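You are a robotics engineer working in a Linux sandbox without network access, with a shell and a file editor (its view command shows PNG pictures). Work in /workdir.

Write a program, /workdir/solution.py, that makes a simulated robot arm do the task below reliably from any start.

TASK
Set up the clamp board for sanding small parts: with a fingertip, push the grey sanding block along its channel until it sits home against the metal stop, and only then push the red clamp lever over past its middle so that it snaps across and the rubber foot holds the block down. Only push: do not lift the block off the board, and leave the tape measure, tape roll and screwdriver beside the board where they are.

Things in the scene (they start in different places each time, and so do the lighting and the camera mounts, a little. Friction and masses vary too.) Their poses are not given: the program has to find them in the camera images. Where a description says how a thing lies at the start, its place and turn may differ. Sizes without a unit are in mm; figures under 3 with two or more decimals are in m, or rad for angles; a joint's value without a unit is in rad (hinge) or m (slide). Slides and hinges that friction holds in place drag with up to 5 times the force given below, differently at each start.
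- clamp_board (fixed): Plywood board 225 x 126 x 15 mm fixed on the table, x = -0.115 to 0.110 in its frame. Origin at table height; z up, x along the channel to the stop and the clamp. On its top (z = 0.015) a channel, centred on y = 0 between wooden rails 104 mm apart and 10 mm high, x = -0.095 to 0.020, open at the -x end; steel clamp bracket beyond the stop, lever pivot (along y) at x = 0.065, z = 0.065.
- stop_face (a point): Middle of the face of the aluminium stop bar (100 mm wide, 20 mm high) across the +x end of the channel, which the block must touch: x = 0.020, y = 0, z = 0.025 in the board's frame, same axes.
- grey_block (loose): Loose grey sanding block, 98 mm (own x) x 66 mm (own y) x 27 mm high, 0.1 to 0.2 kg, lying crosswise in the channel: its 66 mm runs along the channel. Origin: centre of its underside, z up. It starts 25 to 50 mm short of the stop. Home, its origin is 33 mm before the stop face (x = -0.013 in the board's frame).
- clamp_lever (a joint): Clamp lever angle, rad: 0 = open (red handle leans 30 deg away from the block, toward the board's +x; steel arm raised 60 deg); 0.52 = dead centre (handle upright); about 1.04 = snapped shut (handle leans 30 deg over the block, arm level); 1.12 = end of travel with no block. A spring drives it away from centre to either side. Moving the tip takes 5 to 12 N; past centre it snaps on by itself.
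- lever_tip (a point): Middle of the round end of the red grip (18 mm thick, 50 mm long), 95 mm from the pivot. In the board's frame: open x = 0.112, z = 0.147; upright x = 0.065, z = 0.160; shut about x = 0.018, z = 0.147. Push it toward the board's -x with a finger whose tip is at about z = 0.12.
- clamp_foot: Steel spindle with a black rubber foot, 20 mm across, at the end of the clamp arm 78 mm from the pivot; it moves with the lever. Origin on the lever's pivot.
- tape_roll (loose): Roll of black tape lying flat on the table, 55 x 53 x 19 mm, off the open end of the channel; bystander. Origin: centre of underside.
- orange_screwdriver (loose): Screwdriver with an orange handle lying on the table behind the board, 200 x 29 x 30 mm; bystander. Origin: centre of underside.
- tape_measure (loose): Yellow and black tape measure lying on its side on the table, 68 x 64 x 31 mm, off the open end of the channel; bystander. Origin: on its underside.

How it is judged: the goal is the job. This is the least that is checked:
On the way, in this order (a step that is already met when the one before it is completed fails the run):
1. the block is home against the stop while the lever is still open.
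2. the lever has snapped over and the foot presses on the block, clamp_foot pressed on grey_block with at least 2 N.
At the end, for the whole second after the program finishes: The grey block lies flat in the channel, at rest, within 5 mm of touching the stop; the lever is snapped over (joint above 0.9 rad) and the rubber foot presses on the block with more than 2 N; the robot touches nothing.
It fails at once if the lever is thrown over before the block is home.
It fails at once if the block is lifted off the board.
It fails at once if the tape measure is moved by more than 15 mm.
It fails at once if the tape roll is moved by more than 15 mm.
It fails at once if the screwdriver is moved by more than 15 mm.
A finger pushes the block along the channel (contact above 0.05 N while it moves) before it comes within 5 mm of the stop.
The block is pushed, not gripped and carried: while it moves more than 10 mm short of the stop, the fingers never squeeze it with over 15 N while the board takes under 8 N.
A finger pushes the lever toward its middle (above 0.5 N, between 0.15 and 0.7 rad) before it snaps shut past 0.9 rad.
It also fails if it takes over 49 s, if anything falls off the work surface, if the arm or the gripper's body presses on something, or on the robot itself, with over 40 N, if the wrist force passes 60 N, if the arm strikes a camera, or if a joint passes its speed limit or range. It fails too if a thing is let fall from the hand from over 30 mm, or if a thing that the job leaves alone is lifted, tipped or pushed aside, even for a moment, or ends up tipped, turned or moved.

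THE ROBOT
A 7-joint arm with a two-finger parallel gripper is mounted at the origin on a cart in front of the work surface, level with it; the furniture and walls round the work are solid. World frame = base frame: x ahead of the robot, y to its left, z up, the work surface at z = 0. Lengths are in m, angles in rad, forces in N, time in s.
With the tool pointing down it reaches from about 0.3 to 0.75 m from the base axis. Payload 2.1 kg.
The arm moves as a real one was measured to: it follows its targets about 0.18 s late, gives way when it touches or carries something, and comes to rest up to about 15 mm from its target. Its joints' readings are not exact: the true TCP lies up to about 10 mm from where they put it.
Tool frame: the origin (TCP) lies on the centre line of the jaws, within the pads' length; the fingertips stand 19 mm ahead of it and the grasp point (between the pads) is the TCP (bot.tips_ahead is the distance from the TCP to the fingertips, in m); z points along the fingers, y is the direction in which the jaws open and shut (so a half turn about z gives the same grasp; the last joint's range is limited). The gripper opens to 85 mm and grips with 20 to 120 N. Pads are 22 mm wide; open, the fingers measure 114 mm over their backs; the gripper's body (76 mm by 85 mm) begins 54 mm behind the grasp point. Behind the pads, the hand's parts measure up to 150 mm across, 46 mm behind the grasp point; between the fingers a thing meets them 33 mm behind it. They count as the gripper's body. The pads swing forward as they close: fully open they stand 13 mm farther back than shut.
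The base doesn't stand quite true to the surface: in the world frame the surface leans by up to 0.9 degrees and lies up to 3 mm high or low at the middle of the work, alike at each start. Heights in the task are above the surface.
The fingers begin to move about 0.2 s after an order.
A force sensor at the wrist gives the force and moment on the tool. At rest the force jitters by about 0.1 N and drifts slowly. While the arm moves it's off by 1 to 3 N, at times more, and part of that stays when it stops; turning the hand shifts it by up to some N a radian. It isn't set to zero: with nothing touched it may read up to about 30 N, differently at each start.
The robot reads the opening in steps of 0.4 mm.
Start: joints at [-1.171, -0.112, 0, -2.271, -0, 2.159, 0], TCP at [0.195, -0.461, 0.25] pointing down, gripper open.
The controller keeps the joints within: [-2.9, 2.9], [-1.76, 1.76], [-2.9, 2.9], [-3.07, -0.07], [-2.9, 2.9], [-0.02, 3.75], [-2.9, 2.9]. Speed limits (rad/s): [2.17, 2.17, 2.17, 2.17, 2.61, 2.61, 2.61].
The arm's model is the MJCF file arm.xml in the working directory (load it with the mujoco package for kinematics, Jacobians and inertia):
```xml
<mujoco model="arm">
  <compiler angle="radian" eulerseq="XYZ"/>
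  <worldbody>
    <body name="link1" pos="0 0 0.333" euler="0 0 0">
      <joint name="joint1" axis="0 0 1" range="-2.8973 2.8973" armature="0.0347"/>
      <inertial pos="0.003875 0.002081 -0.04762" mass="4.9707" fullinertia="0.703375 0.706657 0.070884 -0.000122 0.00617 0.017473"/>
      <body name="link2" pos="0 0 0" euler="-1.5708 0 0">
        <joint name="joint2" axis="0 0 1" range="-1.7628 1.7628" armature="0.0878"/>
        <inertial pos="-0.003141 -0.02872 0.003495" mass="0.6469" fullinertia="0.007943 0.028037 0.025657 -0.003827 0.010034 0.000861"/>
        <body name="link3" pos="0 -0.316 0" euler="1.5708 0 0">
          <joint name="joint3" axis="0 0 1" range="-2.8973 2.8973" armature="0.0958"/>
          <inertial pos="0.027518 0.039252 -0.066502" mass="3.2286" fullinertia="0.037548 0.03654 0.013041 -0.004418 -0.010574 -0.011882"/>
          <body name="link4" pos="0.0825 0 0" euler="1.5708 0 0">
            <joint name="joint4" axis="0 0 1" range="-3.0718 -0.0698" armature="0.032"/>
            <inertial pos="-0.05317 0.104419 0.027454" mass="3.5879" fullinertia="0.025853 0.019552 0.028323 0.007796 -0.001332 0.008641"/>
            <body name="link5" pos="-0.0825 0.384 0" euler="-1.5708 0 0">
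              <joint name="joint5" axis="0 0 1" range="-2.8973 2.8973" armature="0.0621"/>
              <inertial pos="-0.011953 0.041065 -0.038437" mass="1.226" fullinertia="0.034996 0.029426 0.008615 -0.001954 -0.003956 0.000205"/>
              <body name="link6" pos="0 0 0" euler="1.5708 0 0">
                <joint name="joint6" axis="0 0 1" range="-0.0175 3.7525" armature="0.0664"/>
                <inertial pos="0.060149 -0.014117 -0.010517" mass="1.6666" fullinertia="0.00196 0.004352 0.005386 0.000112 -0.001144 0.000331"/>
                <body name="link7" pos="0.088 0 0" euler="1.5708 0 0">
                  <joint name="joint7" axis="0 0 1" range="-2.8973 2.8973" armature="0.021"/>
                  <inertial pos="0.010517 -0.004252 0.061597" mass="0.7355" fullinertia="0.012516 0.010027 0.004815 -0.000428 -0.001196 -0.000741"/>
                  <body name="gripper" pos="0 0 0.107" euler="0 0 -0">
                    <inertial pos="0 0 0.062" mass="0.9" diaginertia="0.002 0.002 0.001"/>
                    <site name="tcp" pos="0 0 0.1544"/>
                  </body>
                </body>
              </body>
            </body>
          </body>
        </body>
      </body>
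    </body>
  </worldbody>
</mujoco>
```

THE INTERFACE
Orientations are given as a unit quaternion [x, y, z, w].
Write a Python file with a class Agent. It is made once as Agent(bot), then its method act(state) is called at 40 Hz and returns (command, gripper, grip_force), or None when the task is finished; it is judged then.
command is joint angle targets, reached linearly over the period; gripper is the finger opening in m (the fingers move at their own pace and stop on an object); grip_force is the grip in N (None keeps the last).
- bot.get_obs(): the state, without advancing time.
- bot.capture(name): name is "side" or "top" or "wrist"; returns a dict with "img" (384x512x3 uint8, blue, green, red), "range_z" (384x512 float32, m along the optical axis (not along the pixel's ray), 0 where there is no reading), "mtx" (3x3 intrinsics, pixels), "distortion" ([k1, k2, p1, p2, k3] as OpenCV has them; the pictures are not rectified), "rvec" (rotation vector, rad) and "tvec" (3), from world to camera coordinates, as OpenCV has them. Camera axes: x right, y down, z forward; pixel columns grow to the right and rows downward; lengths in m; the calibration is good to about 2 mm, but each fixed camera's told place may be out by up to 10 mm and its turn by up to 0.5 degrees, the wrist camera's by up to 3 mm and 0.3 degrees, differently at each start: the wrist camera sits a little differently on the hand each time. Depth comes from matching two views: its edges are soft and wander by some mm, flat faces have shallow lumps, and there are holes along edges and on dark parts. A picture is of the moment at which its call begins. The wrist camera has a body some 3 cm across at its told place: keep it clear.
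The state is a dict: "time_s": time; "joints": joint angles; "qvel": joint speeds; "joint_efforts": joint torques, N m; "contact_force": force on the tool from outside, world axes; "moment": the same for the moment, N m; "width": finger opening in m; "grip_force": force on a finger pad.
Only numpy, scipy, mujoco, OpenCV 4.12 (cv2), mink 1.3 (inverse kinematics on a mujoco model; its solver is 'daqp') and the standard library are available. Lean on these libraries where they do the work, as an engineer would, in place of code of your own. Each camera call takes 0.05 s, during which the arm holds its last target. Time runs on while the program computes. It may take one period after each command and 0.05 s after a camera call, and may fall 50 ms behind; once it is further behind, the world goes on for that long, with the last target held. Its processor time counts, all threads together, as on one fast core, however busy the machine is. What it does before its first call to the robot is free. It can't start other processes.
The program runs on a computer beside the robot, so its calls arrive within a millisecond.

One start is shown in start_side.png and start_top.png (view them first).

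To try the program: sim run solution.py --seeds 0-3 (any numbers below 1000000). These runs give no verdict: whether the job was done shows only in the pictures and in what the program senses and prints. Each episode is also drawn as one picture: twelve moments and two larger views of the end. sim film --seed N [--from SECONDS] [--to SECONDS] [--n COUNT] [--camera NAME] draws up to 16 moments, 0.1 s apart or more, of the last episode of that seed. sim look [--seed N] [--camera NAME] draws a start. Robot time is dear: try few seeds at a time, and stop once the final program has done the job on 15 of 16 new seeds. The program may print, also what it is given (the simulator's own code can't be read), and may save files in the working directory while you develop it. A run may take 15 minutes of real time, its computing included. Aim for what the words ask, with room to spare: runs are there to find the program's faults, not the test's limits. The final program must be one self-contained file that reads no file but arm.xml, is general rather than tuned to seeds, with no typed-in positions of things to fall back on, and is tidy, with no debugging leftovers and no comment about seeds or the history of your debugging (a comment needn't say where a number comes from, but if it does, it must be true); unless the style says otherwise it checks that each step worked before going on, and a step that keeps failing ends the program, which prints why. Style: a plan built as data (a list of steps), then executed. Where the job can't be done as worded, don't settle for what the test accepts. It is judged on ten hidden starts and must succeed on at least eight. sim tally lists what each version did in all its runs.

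View /workdir/start_side.png

View /workdir/start_top.png

```bash
cd /workdir; ls -la; sim --help; sim run --help; nproc; python -V
```

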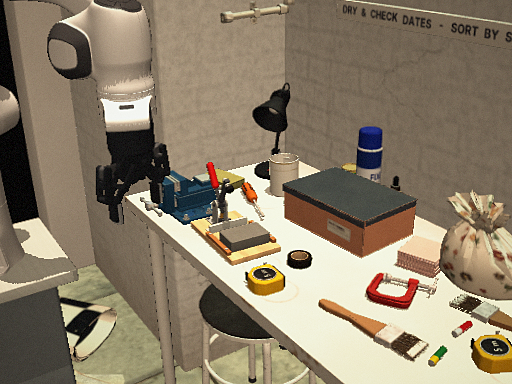

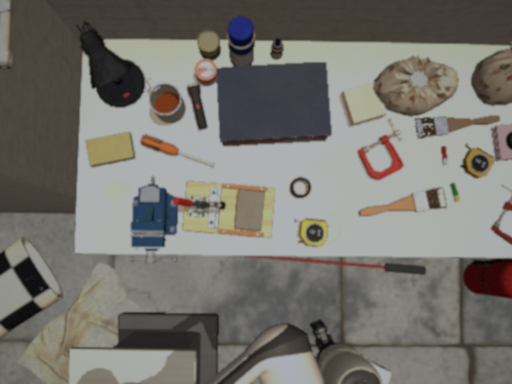

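```text
total 608
drwxr-xr-x  3 agent agent   4096 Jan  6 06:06 .
drwxr-xr-x 23 root  root    4096 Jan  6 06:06 ..
-rw-r--r--  1 agent agent   2535 Jan  1  1970 arm.xml
drwxr-xr-x  2 agent agent   4096 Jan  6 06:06 pics
-rw-r--r--  1 agent agent 369555 Jan  1  1970 start_side.png
-rw-r--r--  1 agent agent 233049 Jan  1  1970 start_top.png
usage: sim [-h] {run,look,film,tally} ...

positional arguments:
  {run,look,film,tally}

options:
  -h, --help            show this help message and exit
usage: sim run [-h] [--seeds SEEDS] [--film] program

positional arguments:
  program

options:
  -h, --help     show this help message and exit
  --seeds SEEDS
  --film
4
Python 3.13.15
```

```bash
cd /workdir; sim look --help; sim film --help; for s in 1 2 3 4 5 6; do sim look --seed $s --camera top; done; sim look --seed 1 --camera wrist; ls pics
```

```text
usage: sim look [-h] [--seed SEED] [--camera CAMERA]

options:
  -h, --help       show this help message and exit
  --seed SEED
  --camera CAMERA
usage: sim film [-h] [--seed SEED] [--from START] [--to STOP] [--n N]
                [--camera CAMERA]

options:
  -h, --help       show this help message and exit
  --seed SEED
  --from START
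  --to STOP
  --n N
  --camera CAMERA
picture: /workdir/pics/look_1.png
picture: /workdir/pics/look_2.png
picture: /workdir/pics/look_3.png
picture: /workdir/pics/look_4.png
picture: /workdir/pics/look_5.png
picture: /workdir/pics/look_6.png
picture: /workdir/pics/look_7.png
look_1.png
look_2.png
look_3.png
look_4.png
look_5.png
look_6.png
look_7.png
```

```bash
cd /workdir; python -c "
import cv2,numpy as np
I=[cv2.imread(f'pics/look_{i}.png') for i in range(1,8)]
print([i.shape for i in I])
cv2.imwrite('m.png',np.vstack([np.hstack(I[0:3]),np.hstack(I[3:6])]))"
```

View /workdir/m.png

View /workdir/pics/look_7.png

```text
[(384, 512, 3), (384, 512, 3), (384, 512, 3), (384, 512, 3), (384, 512, 3), (384, 512, 3), (384, 512, 3)]
```

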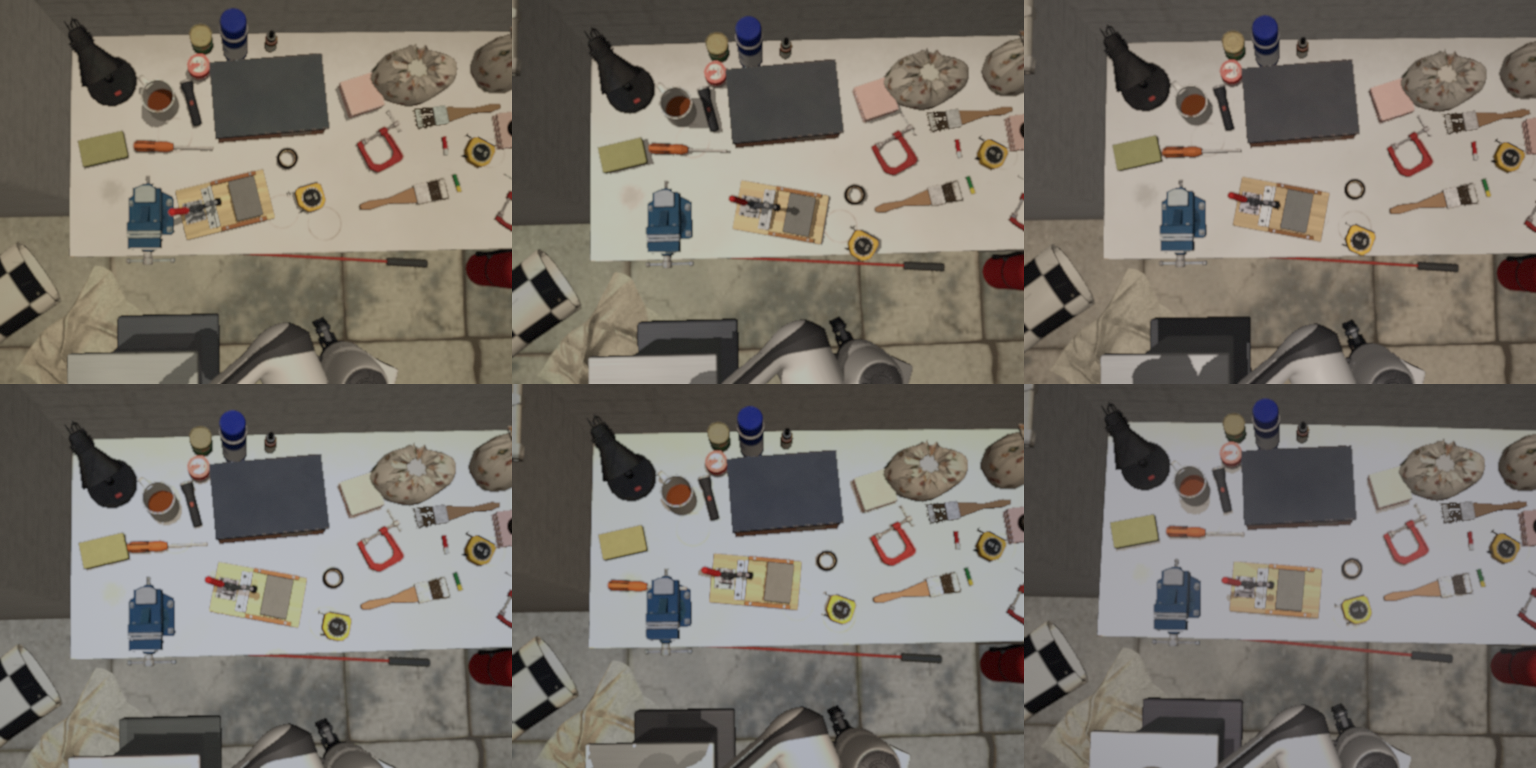

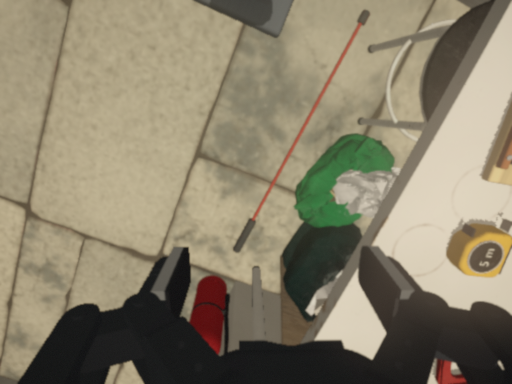

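```bash
cd /workdir; mkdir -p dev; cat > dev/dump.py <<'E'
import pickle,numpy as np,time
class Agent:
    def __init__(s,bot): s.b=bot
    def act(s,st):
        d={n:s.b.capture(n) for n in('top','side','wrist')}
        d['st']=st
        print(st,s.b.tips_ahead,[a for a in dir(s.b) if a[0]!='_'])
        pickle.dump(d,open(f'dev/d_{time.time_ns()}.pkl','wb'))
        return None
E
sim run dev/dump.py --seeds 0-5; ls dev; python -c "
import pickle,glob,cv2,numpy as np
np.set_printoptions(precision=4,suppress=True)
d=pickle.load(open(sorted(glob.glob('dev/d_*'))[0],'rb'))
for n in('top','side','wrist'):
    c=d[n];R=cv2.Rodrigues(np.array(c['rvec']))[0];print(n,c['mtx'],c['distortion'],R,-R.T@c['tvec'],sep='\n')
"
```

```text
seed 0: ran (1.45 s)
  peaks (forces smoothed over 0.04 s; joint_speed as a share of its limit): {'wrist_N': 0.08, 'joint_speed': 0.0}
  printed:
    {'time_s': 0.0, 'joints': array([-1.17100661e+00, -1.11997930e-01,  1.26588137e-05, -2.27253415e+00,
           -2.30501401e-08,  2.15910640e+00,  1.23421989e-05]), 'qvel': array([-0.00339373, -0.00171764, -0.00278293, -0.00019265,  0.00142549,
            0.00513381,  0.00066851]), 'joint_efforts': array([-2.43079276e-03, -2.58865723e+01, -1.15468495e-01,  2.26729690e+01,
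            5.80872825e-01,  2.50631859e+00,  1.39971824e-02]), 'contact_force': array([  3.37851666,   6.44968018, -10.80041806]), 'moment': array([ 0.19531292, -0.01423114,  0.04936026]), 'grip_force': 0.0, 'width': 0.08532000000000001} 0.019 ['IKError', 'capture', 'get_obs', 'tips_ahead']
seed 1: ran (1.45 s)
  peaks (forces smoothed over 0.04 s; joint_speed as a share of its limit): {'wrist_N': 0.08, 'joint_speed': 0.0}
  printed:
    {'time_s': 0.0, 'joints': array([-1.17099865e+00, -1.11990631e-01,  1.55040255e-06, -2.27254208e+00,
            2.22706797e-06,  2.15912747e+00, -3.40192943e-06]), 'qvel': array([-0.0028982 , -0.00045916,  0.00368229,  0.00273891,  0.00185086,
            0.0025616 ,  0.00163936]), 'joint_efforts': array([-1.47896638e-03, -2.58794898e+01, -1.12063683e-01,  2.26813999e+01,
            5.87181819e-01,  2.50903876e+00,  1.38862896e-02]), 'contact_force': array([ 0.94835536, -6.17991769, -2.785877  ]), 'moment': array([ 0.01783933, -0.01402766,  0.00890091]), 'grip_force': 0.0, 'width': 0.08532000000000001} 0.019 ['IKError', 'capture', 'get_obs', 'tips_ahead']
seed 2: ran (1.45 s)
  peaks (forces smoothed over 0.04 s; joint_speed as a share of its limit): {'wrist_N': 0.08, 'joint_speed': 0.0}
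  printed:
    {'time_s': 0.0, 'joints': array([-1.17098793e+00, -1.11990358e-01,  6.67340389e-06, -2.27253489e+00,
           -6.43905950e-06,  2.15913386e+00,  1.90651057e-06]), 'qvel': array([ 0.00210739,  0.00089289,  0.00205432, -0.00266312,  0.00143254,
            0.00083253,  0.00059186]), 'joint_efforts': array([-2.55856363e-03, -2.58859907e+01, -1.22649028e-01,  2.26728917e+01,
            5.82813149e-01,  2.50679927e+00,  6.33634733e-03]), 'contact_force': array([-0.2529948 , -2.32924074, -9.27694316]), 'moment': array([ 0.06324572, -0.13012746,  0.02868587]), 'grip_force': 0.0, 'width': 0.08532000000000001} 0.019 ['IKError', 'capture', 'get_obs', 'tips_ahead']
seed 3: ran (1.45 s)
  peaks (forces smoothed over 0.04 s; joint_speed as a share of its limit): {'wrist_N': 0.08, 'joint_speed': 0.0}
  printed:
    {'time_s': 0.0, 'joints': array([-1.17099565e+00, -1.11991791e-01, -1.28235659e-06, -2.27253580e+00,
            1.29476059e-05,  2.15912327e+00,  4.41821721e-06]), 'qvel': array([ 0.00033853,  0.00156169, -0.0006452 , -0.00187412, -0.00020922,
           -0.00207249,  0.00014994]), 'joint_efforts': array([ 4.63201201e-03, -2.58829662e+01, -1.18951337e-01,  2.26664236e+01,
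            5.82629017e-01,  2.51091013e+00,  1.53644360e-02]), 'contact_force': array([3.05378559, 0.01443094, 0.33735536]), 'moment': array([-0.00642557, -0.0456258 ,  0.01546982]), 'grip_force': 0.0, 'width': 0.08532000000000001} 0.019 ['IKError', 'capture', 'get_obs', 'tips_ahead']
seed 4: ran (1.45 s)
  peaks (forces smoothed over 0.04 s; joint_speed as a share of its limit): {'wrist_N': 0.08, 'joint_speed': 0.0}
  printed:
    {'time_s': 0.0, 'joints': array([-1.17099677e+00, -1.11990295e-01,  4.42412031e-06, -2.27252941e+00,
            3.88863988e-06,  2.15912273e+00, -1.28670782e-05]), 'qvel': array([-0.0009848 , -0.00181903, -0.00153218,  0.00060655,  0.00109045,
           -0.00068943,  0.00014116]), 'joint_efforts': array([-1.68883256e-05, -2.58917226e+01, -1.21539509e-01,  2.26741906e+01,
            5.79407104e-01,  2.51612323e+00,  4.62061449e-03]), 'contact_force': array([-7.63047558, -0.66249512, -2.29413792]), 'moment': array([-0.01987205,  0.19722575,  0.07491368]), 'grip_force': 0.0, 'width': 0.08532000000000001} 0.019 ['IKError', 'capture', 'get_obs', 'tips_ahead']
seed 5: ran (1.45 s)
  peaks (forces smoothed over 0.04 s; joint_speed as a share of its limit): {'wrist_N': 0.08, 'joint_speed': 0.0}
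  printed:
    {'time_s': 0.0, 'joints': array([-1.17099505e+00, -1.11998741e-01,  2.35295296e-06, -2.27254794e+00,
            5.40178799e-06,  2.15911272e+00, -1.52796101e-05]), 'qvel': array([-0.00166714, -0.00331806,  0.00105401, -0.00024548,  0.00128448,
           -0.00428456, -0.00182357]), 'joint_efforts': array([ 2.93720141e-03, -2.58934428e+01, -1.15048293e-01,  2.26631636e+01,
            5.78129051e-01,  2.50504034e+00,  1.68874403e-02]), 'contact_force': array([ 1.45766484, -7.57947949, -1.48861284]), 'moment': array([-0.51389489, -0.05241816, -0.21126082]), 'grip_force': 0.0, 'width': 0.08532000000000001} 0.019 ['IKError', 'capture', 'get_obs', 'tips_ahead']
6 run
d_1799215745101070992.pkl
d_1799215746052654409.pkl
d_1799215747740561733.pkl
d_1799215747741025193.pkl
d_1799215757324620889.pkl
d_1799215758231909896.pkl
dump.py
top
[[569.273    0.     253.5074]
 [  0.     569.273  194.9784]
 [  0.       0.       1.    ]]
[-0.0542  0.      0.      0.      0.    ]
[[-0.0123 -0.9999 -0.008 ]
 [-0.9957  0.013  -0.0919]
 [ 0.092   0.0068 -0.9957]]
[ 0.411  -0.3063  1.4395]
side
[[593.6395   0.     260.7187]
 [  0.     593.6395 196.5352]
 [  0.       0.       1.    ]]
[-0.1116  0.      0.      0.      0.    ]
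[[ 0.8276 -0.5608  0.0249]
 [-0.211  -0.3517 -0.912 ]
 [ 0.5202  0.7495 -0.4094]]
[-0.1509 -1.2983  0.6466]
wrist
[[293.7399   0.     251.3462]
 [  0.     293.7399 188.3112]
 [  0.       0.       1.    ]]
[-0.0306  0.      0.      0.      0.    ]
[[ 0.9212  0.3891 -0.0002]
 [ 0.3701 -0.8759  0.3095]
 [ 0.1203 -0.2852 -0.9509]]
[ 0.1511 -0.3915  0.3735]
```

```bash
cd /workdir; cat > dev/v.py <<'E'
import pickle,glob,cv2,numpy as np,mujoco
np.set_printoptions(precision=4,suppress=True)
def cloud(c):
    R=cv2.Rodrigues(np.array(c['rvec']))[0]
    u,v=np.meshgrid(np.arange(512.),np.arange(384.))
    n=cv2.undistortPoints(np.stack([u,v],-1).reshape(-1,1,2),np.array(c['mtx']),np.array(c['distortion'])).reshape(384,512,2)
    z=c['range_z'];P=np.dstack([n*z[...,None],z]);return (P-c['tvec'])@R
if __name__=='__main__':
  m=mujoco.MjModel.from_xml_path('arm.xml');D=mujoco.MjData(m)
  rows=[]
  for f in sorted(glob.glob('dev/d_*')):
    d=pickle.load(open(f,'rb'))
    D.qpos[:]=d['st']['joints'];mujoco.mj_kinematics(m,D)
    Rt=D.site_xmat[0].reshape(3,3);pt=D.site_xpos[0]
    c=d['wrist'];R=cv2.Rodrigues(np.array(c['rvec']))[0];print(Rt.T@(-R.T@c['tvec']-pt),(R@Rt).ravel())
    c=d['top'];P=cloud(c)
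    h=cv2.applyColorMap(np.clip((P[...,2]+.02)/.18*255,0,255).astype('u1'),cv2.COLORMAP_TURBO);h[c['range_z']==0]=0
    rows.append(cv2.resize(np.hstack([c['img'][120:270,110:350],h[120:270,110:350]]),None,fx=2,fy=2,interpolation=0))
  print(Rt)
  cv2.imwrite('m.png',np.hstack([np.vstack(rows[:3]),np.vstack(rows[3:])]))
E
python dev/v.py
```

View /workdir/m.png

```text
[-0.0801  0.0132 -0.1237] [ 0.0001 -1.      0.0002  0.9505  0.     -0.3108  0.3108  0.0002  0.9505]
[-0.0801  0.0132 -0.1237] [ 0.0001 -1.      0.0002  0.9505  0.     -0.3108  0.3108  0.0002  0.9505]
[-0.0801  0.0132 -0.1237] [ 0.0001 -1.      0.0002  0.9505  0.     -0.3108  0.3108  0.0002  0.9505]
[-0.0801  0.0132 -0.1237] [ 0.0001 -1.      0.0002  0.9505  0.     -0.3108  0.3108  0.0002  0.9505]
[-0.0801  0.0132 -0.1237] [ 0.0001 -1.      0.0002  0.9505  0.     -0.3108  0.3108  0.0002  0.9505]
[-0.0801  0.0132 -0.1237] [ 0.0001 -1.      0.0002  0.9505  0.     -0.3108  0.3108  0.0002  0.9505]
[[ 0.3892 -0.9211 -0.0005]
 [-0.9211 -0.3892  0.0013]
 [-0.0014 -0.     -1.    ]]
```

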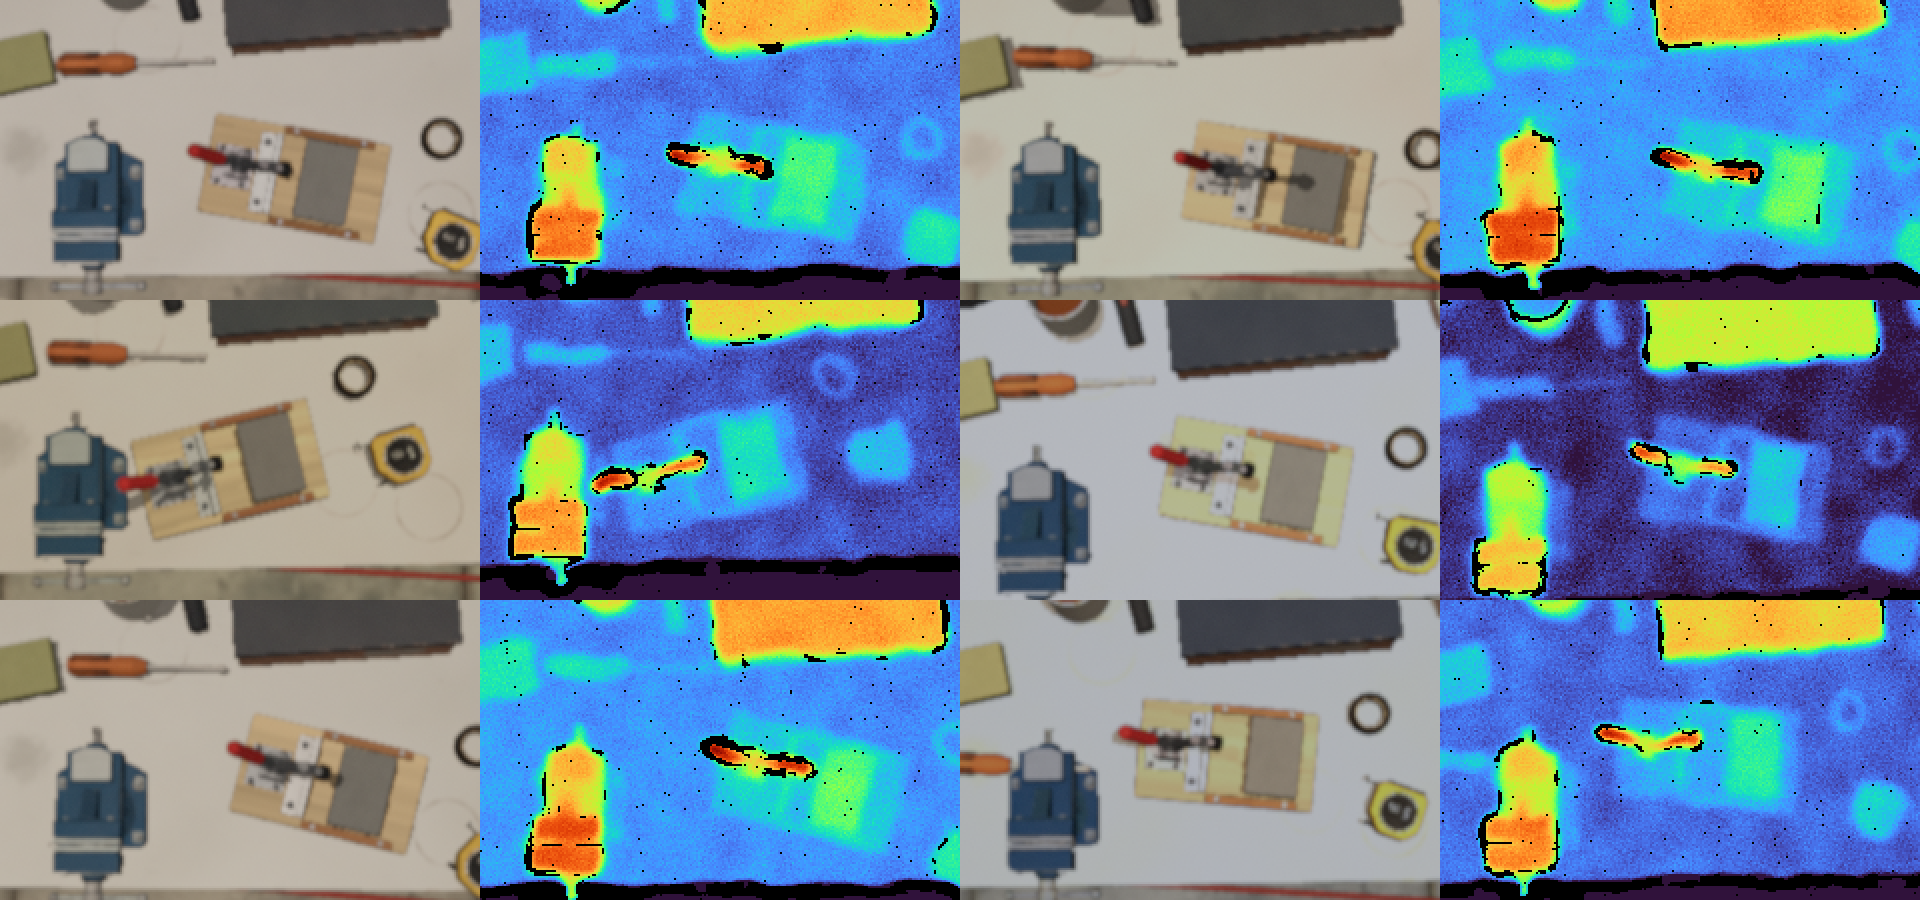

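```bash
cd /workdir; cat > dev/base.py <<'E'
import cv2, mink, mujoco, numpy as np
from scipy import ndimage, optimize
from scipy.spatial.transform import Rotation
DT=0.025
def rot_z(a): return Rotation.from_rotvec([0,0,a]).as_matrix()
class View:
    def __init__(s,c):
        s.img=c['img'];s.K=np.array(c['mtx'],float);s.dist=np.array(c['distortion'],float)
        s.rvec=np.array(c['rvec'],float);s.tvec=np.array(c['tvec'],float)
        R=cv2.Rodrigues(s.rvec)[0];z=c['range_z'];v,u=np.nonzero(z>0)
        n=cv2.undistortPoints(np.c_[u,v].astype(float)[:,None],s.K,s.dist)[:,0]
        s.points=(np.c_[n,np.ones(len(n))]*z[v,u][:,None]-s.tvec)@R
        b,g,r=s.img[v,u].T.astype(float)
        s.red=(r>50)&(r>2*g)&(r>2*b)
def plane(P):
    P=P[np.abs(P[:,2])<0.035][::5]
    A=np.c_[P[:,:2],np.ones(len(P))];c=np.array([0,0,np.median(P[:,2])])
    for t in(.012,.008,.005,.004,.004):
        k=np.abs(A@c-P[:,2])<t;c=np.linalg.lstsq(A[k],P[k,2],rcond=None)[0]
    return c
def coarse(v):
    c=plane(v.points);P=v.points.copy();P[:,2]-=P[:,:2]@c[:2]+c[2]
    g=P[v.red&(P[:,2]>.09)&(P[:,2]<.18)]
    best=(9,)
    while len(g)>5:
        k=np.linalg.norm(g[:,:2]-g[0,:2],axis=1)<.05;m=np.median(g[k],0);g=g[~k]
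        if k.sum()<5: continue
        Q=P[np.linalg.norm(P[:,:2]-m[:2],axis=1)<.24][::3]
        for a in np.radians(np.arange(0,360,4)):
            R=rot_z(a);o=m-R@[.104,0,0];o[2]=0;L=(Q-o)@R
            x,y,z=L.T;on=(x>-.115)&(x<.11)&(abs(y)<.063)
            blk=(x>-.07)&(x<-.03)&(abs(y)<.04);fl=(x>.04)&(x<.11)&(abs(y)>.035)&(abs(y)<.06);arm=(x>.02)&(x<.06)&(abs(y)<.008)
            if min(blk.sum(),fl.sum(),arm.sum())<3: continue
            e=np.abs(z[blk]-.042).mean()+np.abs(z[fl]-.015).mean()+(z[on]<.008).mean()*.05+(z[arm]<.06).mean()*.01
            if e<best[0]:best=(e,o,a)
    return best
E
cat > dev/t.py <<'E'
import sys;sys.path.insert(0,'dev')
from base import *;import pickle,glob
np.set_printoptions(precision=4,suppress=True)
for f in sorted(glob.glob('dev/d_*')):
    d=pickle.load(open(f,'rb'));v=View(d['top']);e,o,a=coarse(v);c=plane(v.points)
    P=v.points.copy();P[:,2]-=P[:,:2]@c[:2]+c[2];L=(P-o)@rot_z(a)
    k=(L[:,0]>.135)&(L[:,0]<.3)&(abs(L[:,1])<.15)
    k2=(L[:,0]<-.125)&(L[:,0]>-.3)&(abs(L[:,1])<.05)&(L[:,2]>.012)
    print(e,o,np.degrees(a),c,np.percentile(L[k,2],99),L[k2,0].max() if k2.any() else 0)
E
python dev/t.py
cat dev/base.py - > dev/ex.py <<'E'
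import pickle,time
class Agent:
    def __init__(s,bot):
        s.b=bot;s.m=mujoco.MjModel.from_xml_path('arm.xml');s.cfg=mink.Configuration(s.m);s.d=mujoco.MjData(s.m)
        s.task=mink.FrameTask('tcp','site',1.,.5);s.post=mink.PostureTask(s.m,[0,0,.02,0,0,0,0]);s.post.set_target(np.zeros(7));s.g=s.run();s.log=[];s.out={}
    def fk(s,q):
        s.d.qpos[:]=q;mujoco.mj_kinematics(s.m,s.d);return s.d.site_xpos[0].copy(),s.d.site_xmat[0].reshape(3,3).copy()
    def ik(s,p,R,q,n=3):
        s.cfg.update(q);s.task.set_target(mink.SE3.from_rotation_and_translation(mink.SO3.from_matrix(R),p))
        for _ in range(n): s.cfg.integrate_inplace(mink.solve_ik(s.cfg,[s.task,s.post],1.,'daqp',1e-4),1.)
        return s.cfg.q.copy()
    def act(s,st):
        s.st=st;q=next(s.g,None)
        if q is None: pickle.dump((s.out,s.log),open(f'dev/e_{time.time_ns()}.pkl','wb'));return None
        s.log.append((st,q.copy()));return q,0.,20
    def move(s,p,yaw,T,hold=.8):
        p0,R0=s.fk(s.q);y0=np.arctan2(R0[1,0],R0[0,0]);n=int(T/DT)
        for i in range(1,n+1):
            u=i/n;u=u**3*(10-15*u+6*u*u)
            s.q=s.ik(p0+u*(p-p0),rot_z(y0+u*(yaw-y0))@np.diag([1,-1,-1.]),s.q);yield s.q
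        for i in range(int(hold/DT)): yield s.q
        print(s.st['time_s'],np.round(s.fk(s.st['joints'])[0]-p,4),np.round(s.st['joints']-s.q,4),np.round(s.q,2),np.round(s.st['contact_force'],1))
    def run(s):
        s.q=s.st['joints'].copy();s.out['top']=s.b.capture('top');e,o,a=coarse(View(s.out['top']));R=rot_z(a);s.out['pose']=(o,a)
        for i,(p,T) in enumerate([([0,0,.25],3.5),([-.04,0,.21],1.),([-.125,0,.12],1.5),([-.125,0,.07],1.),([-.125,0,.22],1.5),([.15,0,.21],2.)]):
            yield from s.move(o+R@p,a,T)
            s.out[i]=(s.b.capture('wrist'),s.st)
E
sim run dev/ex.py --seeds 1-2
```

```text
0.010863486533569834 [ 0.5094 -0.3087  0.    ] 80.0 [-0.0069 -0.0009  0.0118] 0.1122580457419592 -0.13959660459592252
0.01255980610317756 [ 0.5089 -0.2184  0.    ] 104.0 [-0.0042  0.0117  0.002 ] 0.11327510907095245 -0.16803895682964784
0.012779384571918037 [ 0.531  -0.3368  0.    ] 80.0 [-0.0039  0.0068  0.0179] 0.11317459145941657 -0.13109094064449506
0.010598227962574914 [ 0.5091 -0.334   0.    ] 80.0 [-0.0002  0.0081  0.0169] 0.11529801884372066 -0.15274291114890792
0.010442375735255366 [ 0.5332 -0.3135  0.    ] 80.0 [-0.0057  0.0061 -0.0087] 0.1101795588231981 -0.14806445960180378
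0.012742877216835754 [ 0.5566 -0.2728  0.    ] 88.0 [-0.0038  0.0054  0.006 ] 0.11354904875230434 -0.15334358383104088
seed 1: ran (16.95 s)
  peaks (forces smoothed over 0.04 s; joint_speed as a share of its limit): {'wrist_N': 1.07, 'joint_speed': 0.44}
  printed:
    4.35 [-0.0049  0.0023 -0.0049] [-0.0006 -0.014   0.0009 -0.0323  0.      0.0242  0.021 ] [-0.41  0.04  0.   -2.09 -0.    2.13 -2.22] [-2.8 -0.2 -2.7]
    6.2 [-0.0064  0.0067 -0.0042] [ 0.0077 -0.0091 -0.0021 -0.0206  0.     -0.0044  0.024 ] [-0.46  0.16 -0.   -2.04 -0.    2.2  -2.28] [-2.7 -0.4 -2.5]
    8.55 [-0.006   0.0076 -0.0032] [ 0.0081 -0.0099 -0.0028 -0.0216  0.     -0.0047  0.024 ] [-0.56  0.45 -0.   -1.87 -0.    2.32 -2.38] [-2.5 -0.4 -2.3]
    10.4 [-0.0051  0.007  -0.0041] [ 0.0081 -0.0027 -0.0028 -0.0121  0.     -0.0106  0.024 ] [-0.56  0.53 -0.   -1.88 -0.    2.41 -2.38] [-2.8 -0.2 -2. ]
    12.75 [ 0.0009  0.0034 -0.0079] [ 0.0081  0.0039 -0.0028 -0.016  -0.      0.0216  0.0239] [-0.56  0.32  0.   -1.79 -0.    2.11 -2.38] [-2.6 -0.6 -2.7]
    15.6 [ 0.0011 -0.0015 -0.0058] [-0.0025  0.0291 -0.0002  0.023   0.     -0.0205 -0.0218] [-0.15 -0.12  0.   -2.39 -0.    2.27 -1.97] [-2.5 -0.8 -2.7]
seed 2: ran (16.95 s)
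  peaks (forces smoothed over 0.04 s; joint_speed as a share of its limit): {'wrist_N': 0.92, 'joint_speed': 0.4}
  printed:
    4.35 [-0.0043  0.003  -0.0049] [ 0.0001 -0.0146  0.0002 -0.0344  0.      0.025   0.0209] [-0.58  0.2   0.   -1.87 -0.    2.08 -1.98] [-2.1 -0.9 -9. ]
    6.2 [-0.0055  0.0074 -0.0042] [ 0.0066 -0.0102 -0.0023 -0.0225 -0.     -0.0038  0.0232] [-0.64  0.29 -0.   -1.85 -0.    2.15 -2.04] [-1.8 -0.8 -9.2]
    8.55 [-0.0049  0.0083 -0.0032] [ 0.0075 -0.0111 -0.0033 -0.0236  0.     -0.0042  0.0234] [-0.75  0.53 -0.   -1.73 -0.    2.26 -2.15] [-1.8 -0.8 -9.2]
    10.4 [-0.0041  0.0075 -0.0044] [ 0.0074 -0.0033 -0.0033 -0.0139  0.     -0.009   0.0234] [-0.75  0.61  0.   -1.74 -0.    2.35 -2.15] [-2.1 -0.8 -9.2]
    12.75 [ 0.0012  0.0028 -0.0077] [ 0.0075  0.0024 -0.0033 -0.0174  0.      0.0218  0.0233] [-0.75  0.41  0.   -1.65 -0.    2.06 -2.15] [-1.7 -0.9 -9.4]
    15.6 [ 0.0018 -0.0011 -0.0063] [-0.0008  0.0284 -0.      0.0262  0.     -0.0212 -0.0206] [-0.33  0.13  0.   -2.09 -0.    2.21 -1.73] [-2.2 -0.9 -9.2]
seed 1 drawn, picture: /workdir/pics/film_8_1.png
seed 2 drawn, picture: /workdir/pics/film_8_2.png
2 run
```

```bash
cd /workdir; cat > dev/v2.py <<'E'
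import sys;sys.path.insert(0,'dev')
from v import *
out,log=pickle.load(open(sorted(glob.glob('dev/e_*'))[int(sys.argv[1])],'rb'))
rows=[]
for i in range(6):
    c=out[i][0];P=cloud(c)
    h=cv2.applyColorMap(np.clip((P[...,2]+.02)/.18*255,0,255).astype('u1'),cv2.COLORMAP_TURBO);h[c['range_z']==0]=0
    rows.append(np.hstack([c['img'],h]))
cv2.imwrite('m.png',np.hstack([np.vstack(rows[:3]),np.vstack(rows[3:])]))
E
python dev/v2.py 0
```

View /workdir/m.png

View /workdir/pics/film_8_1.png

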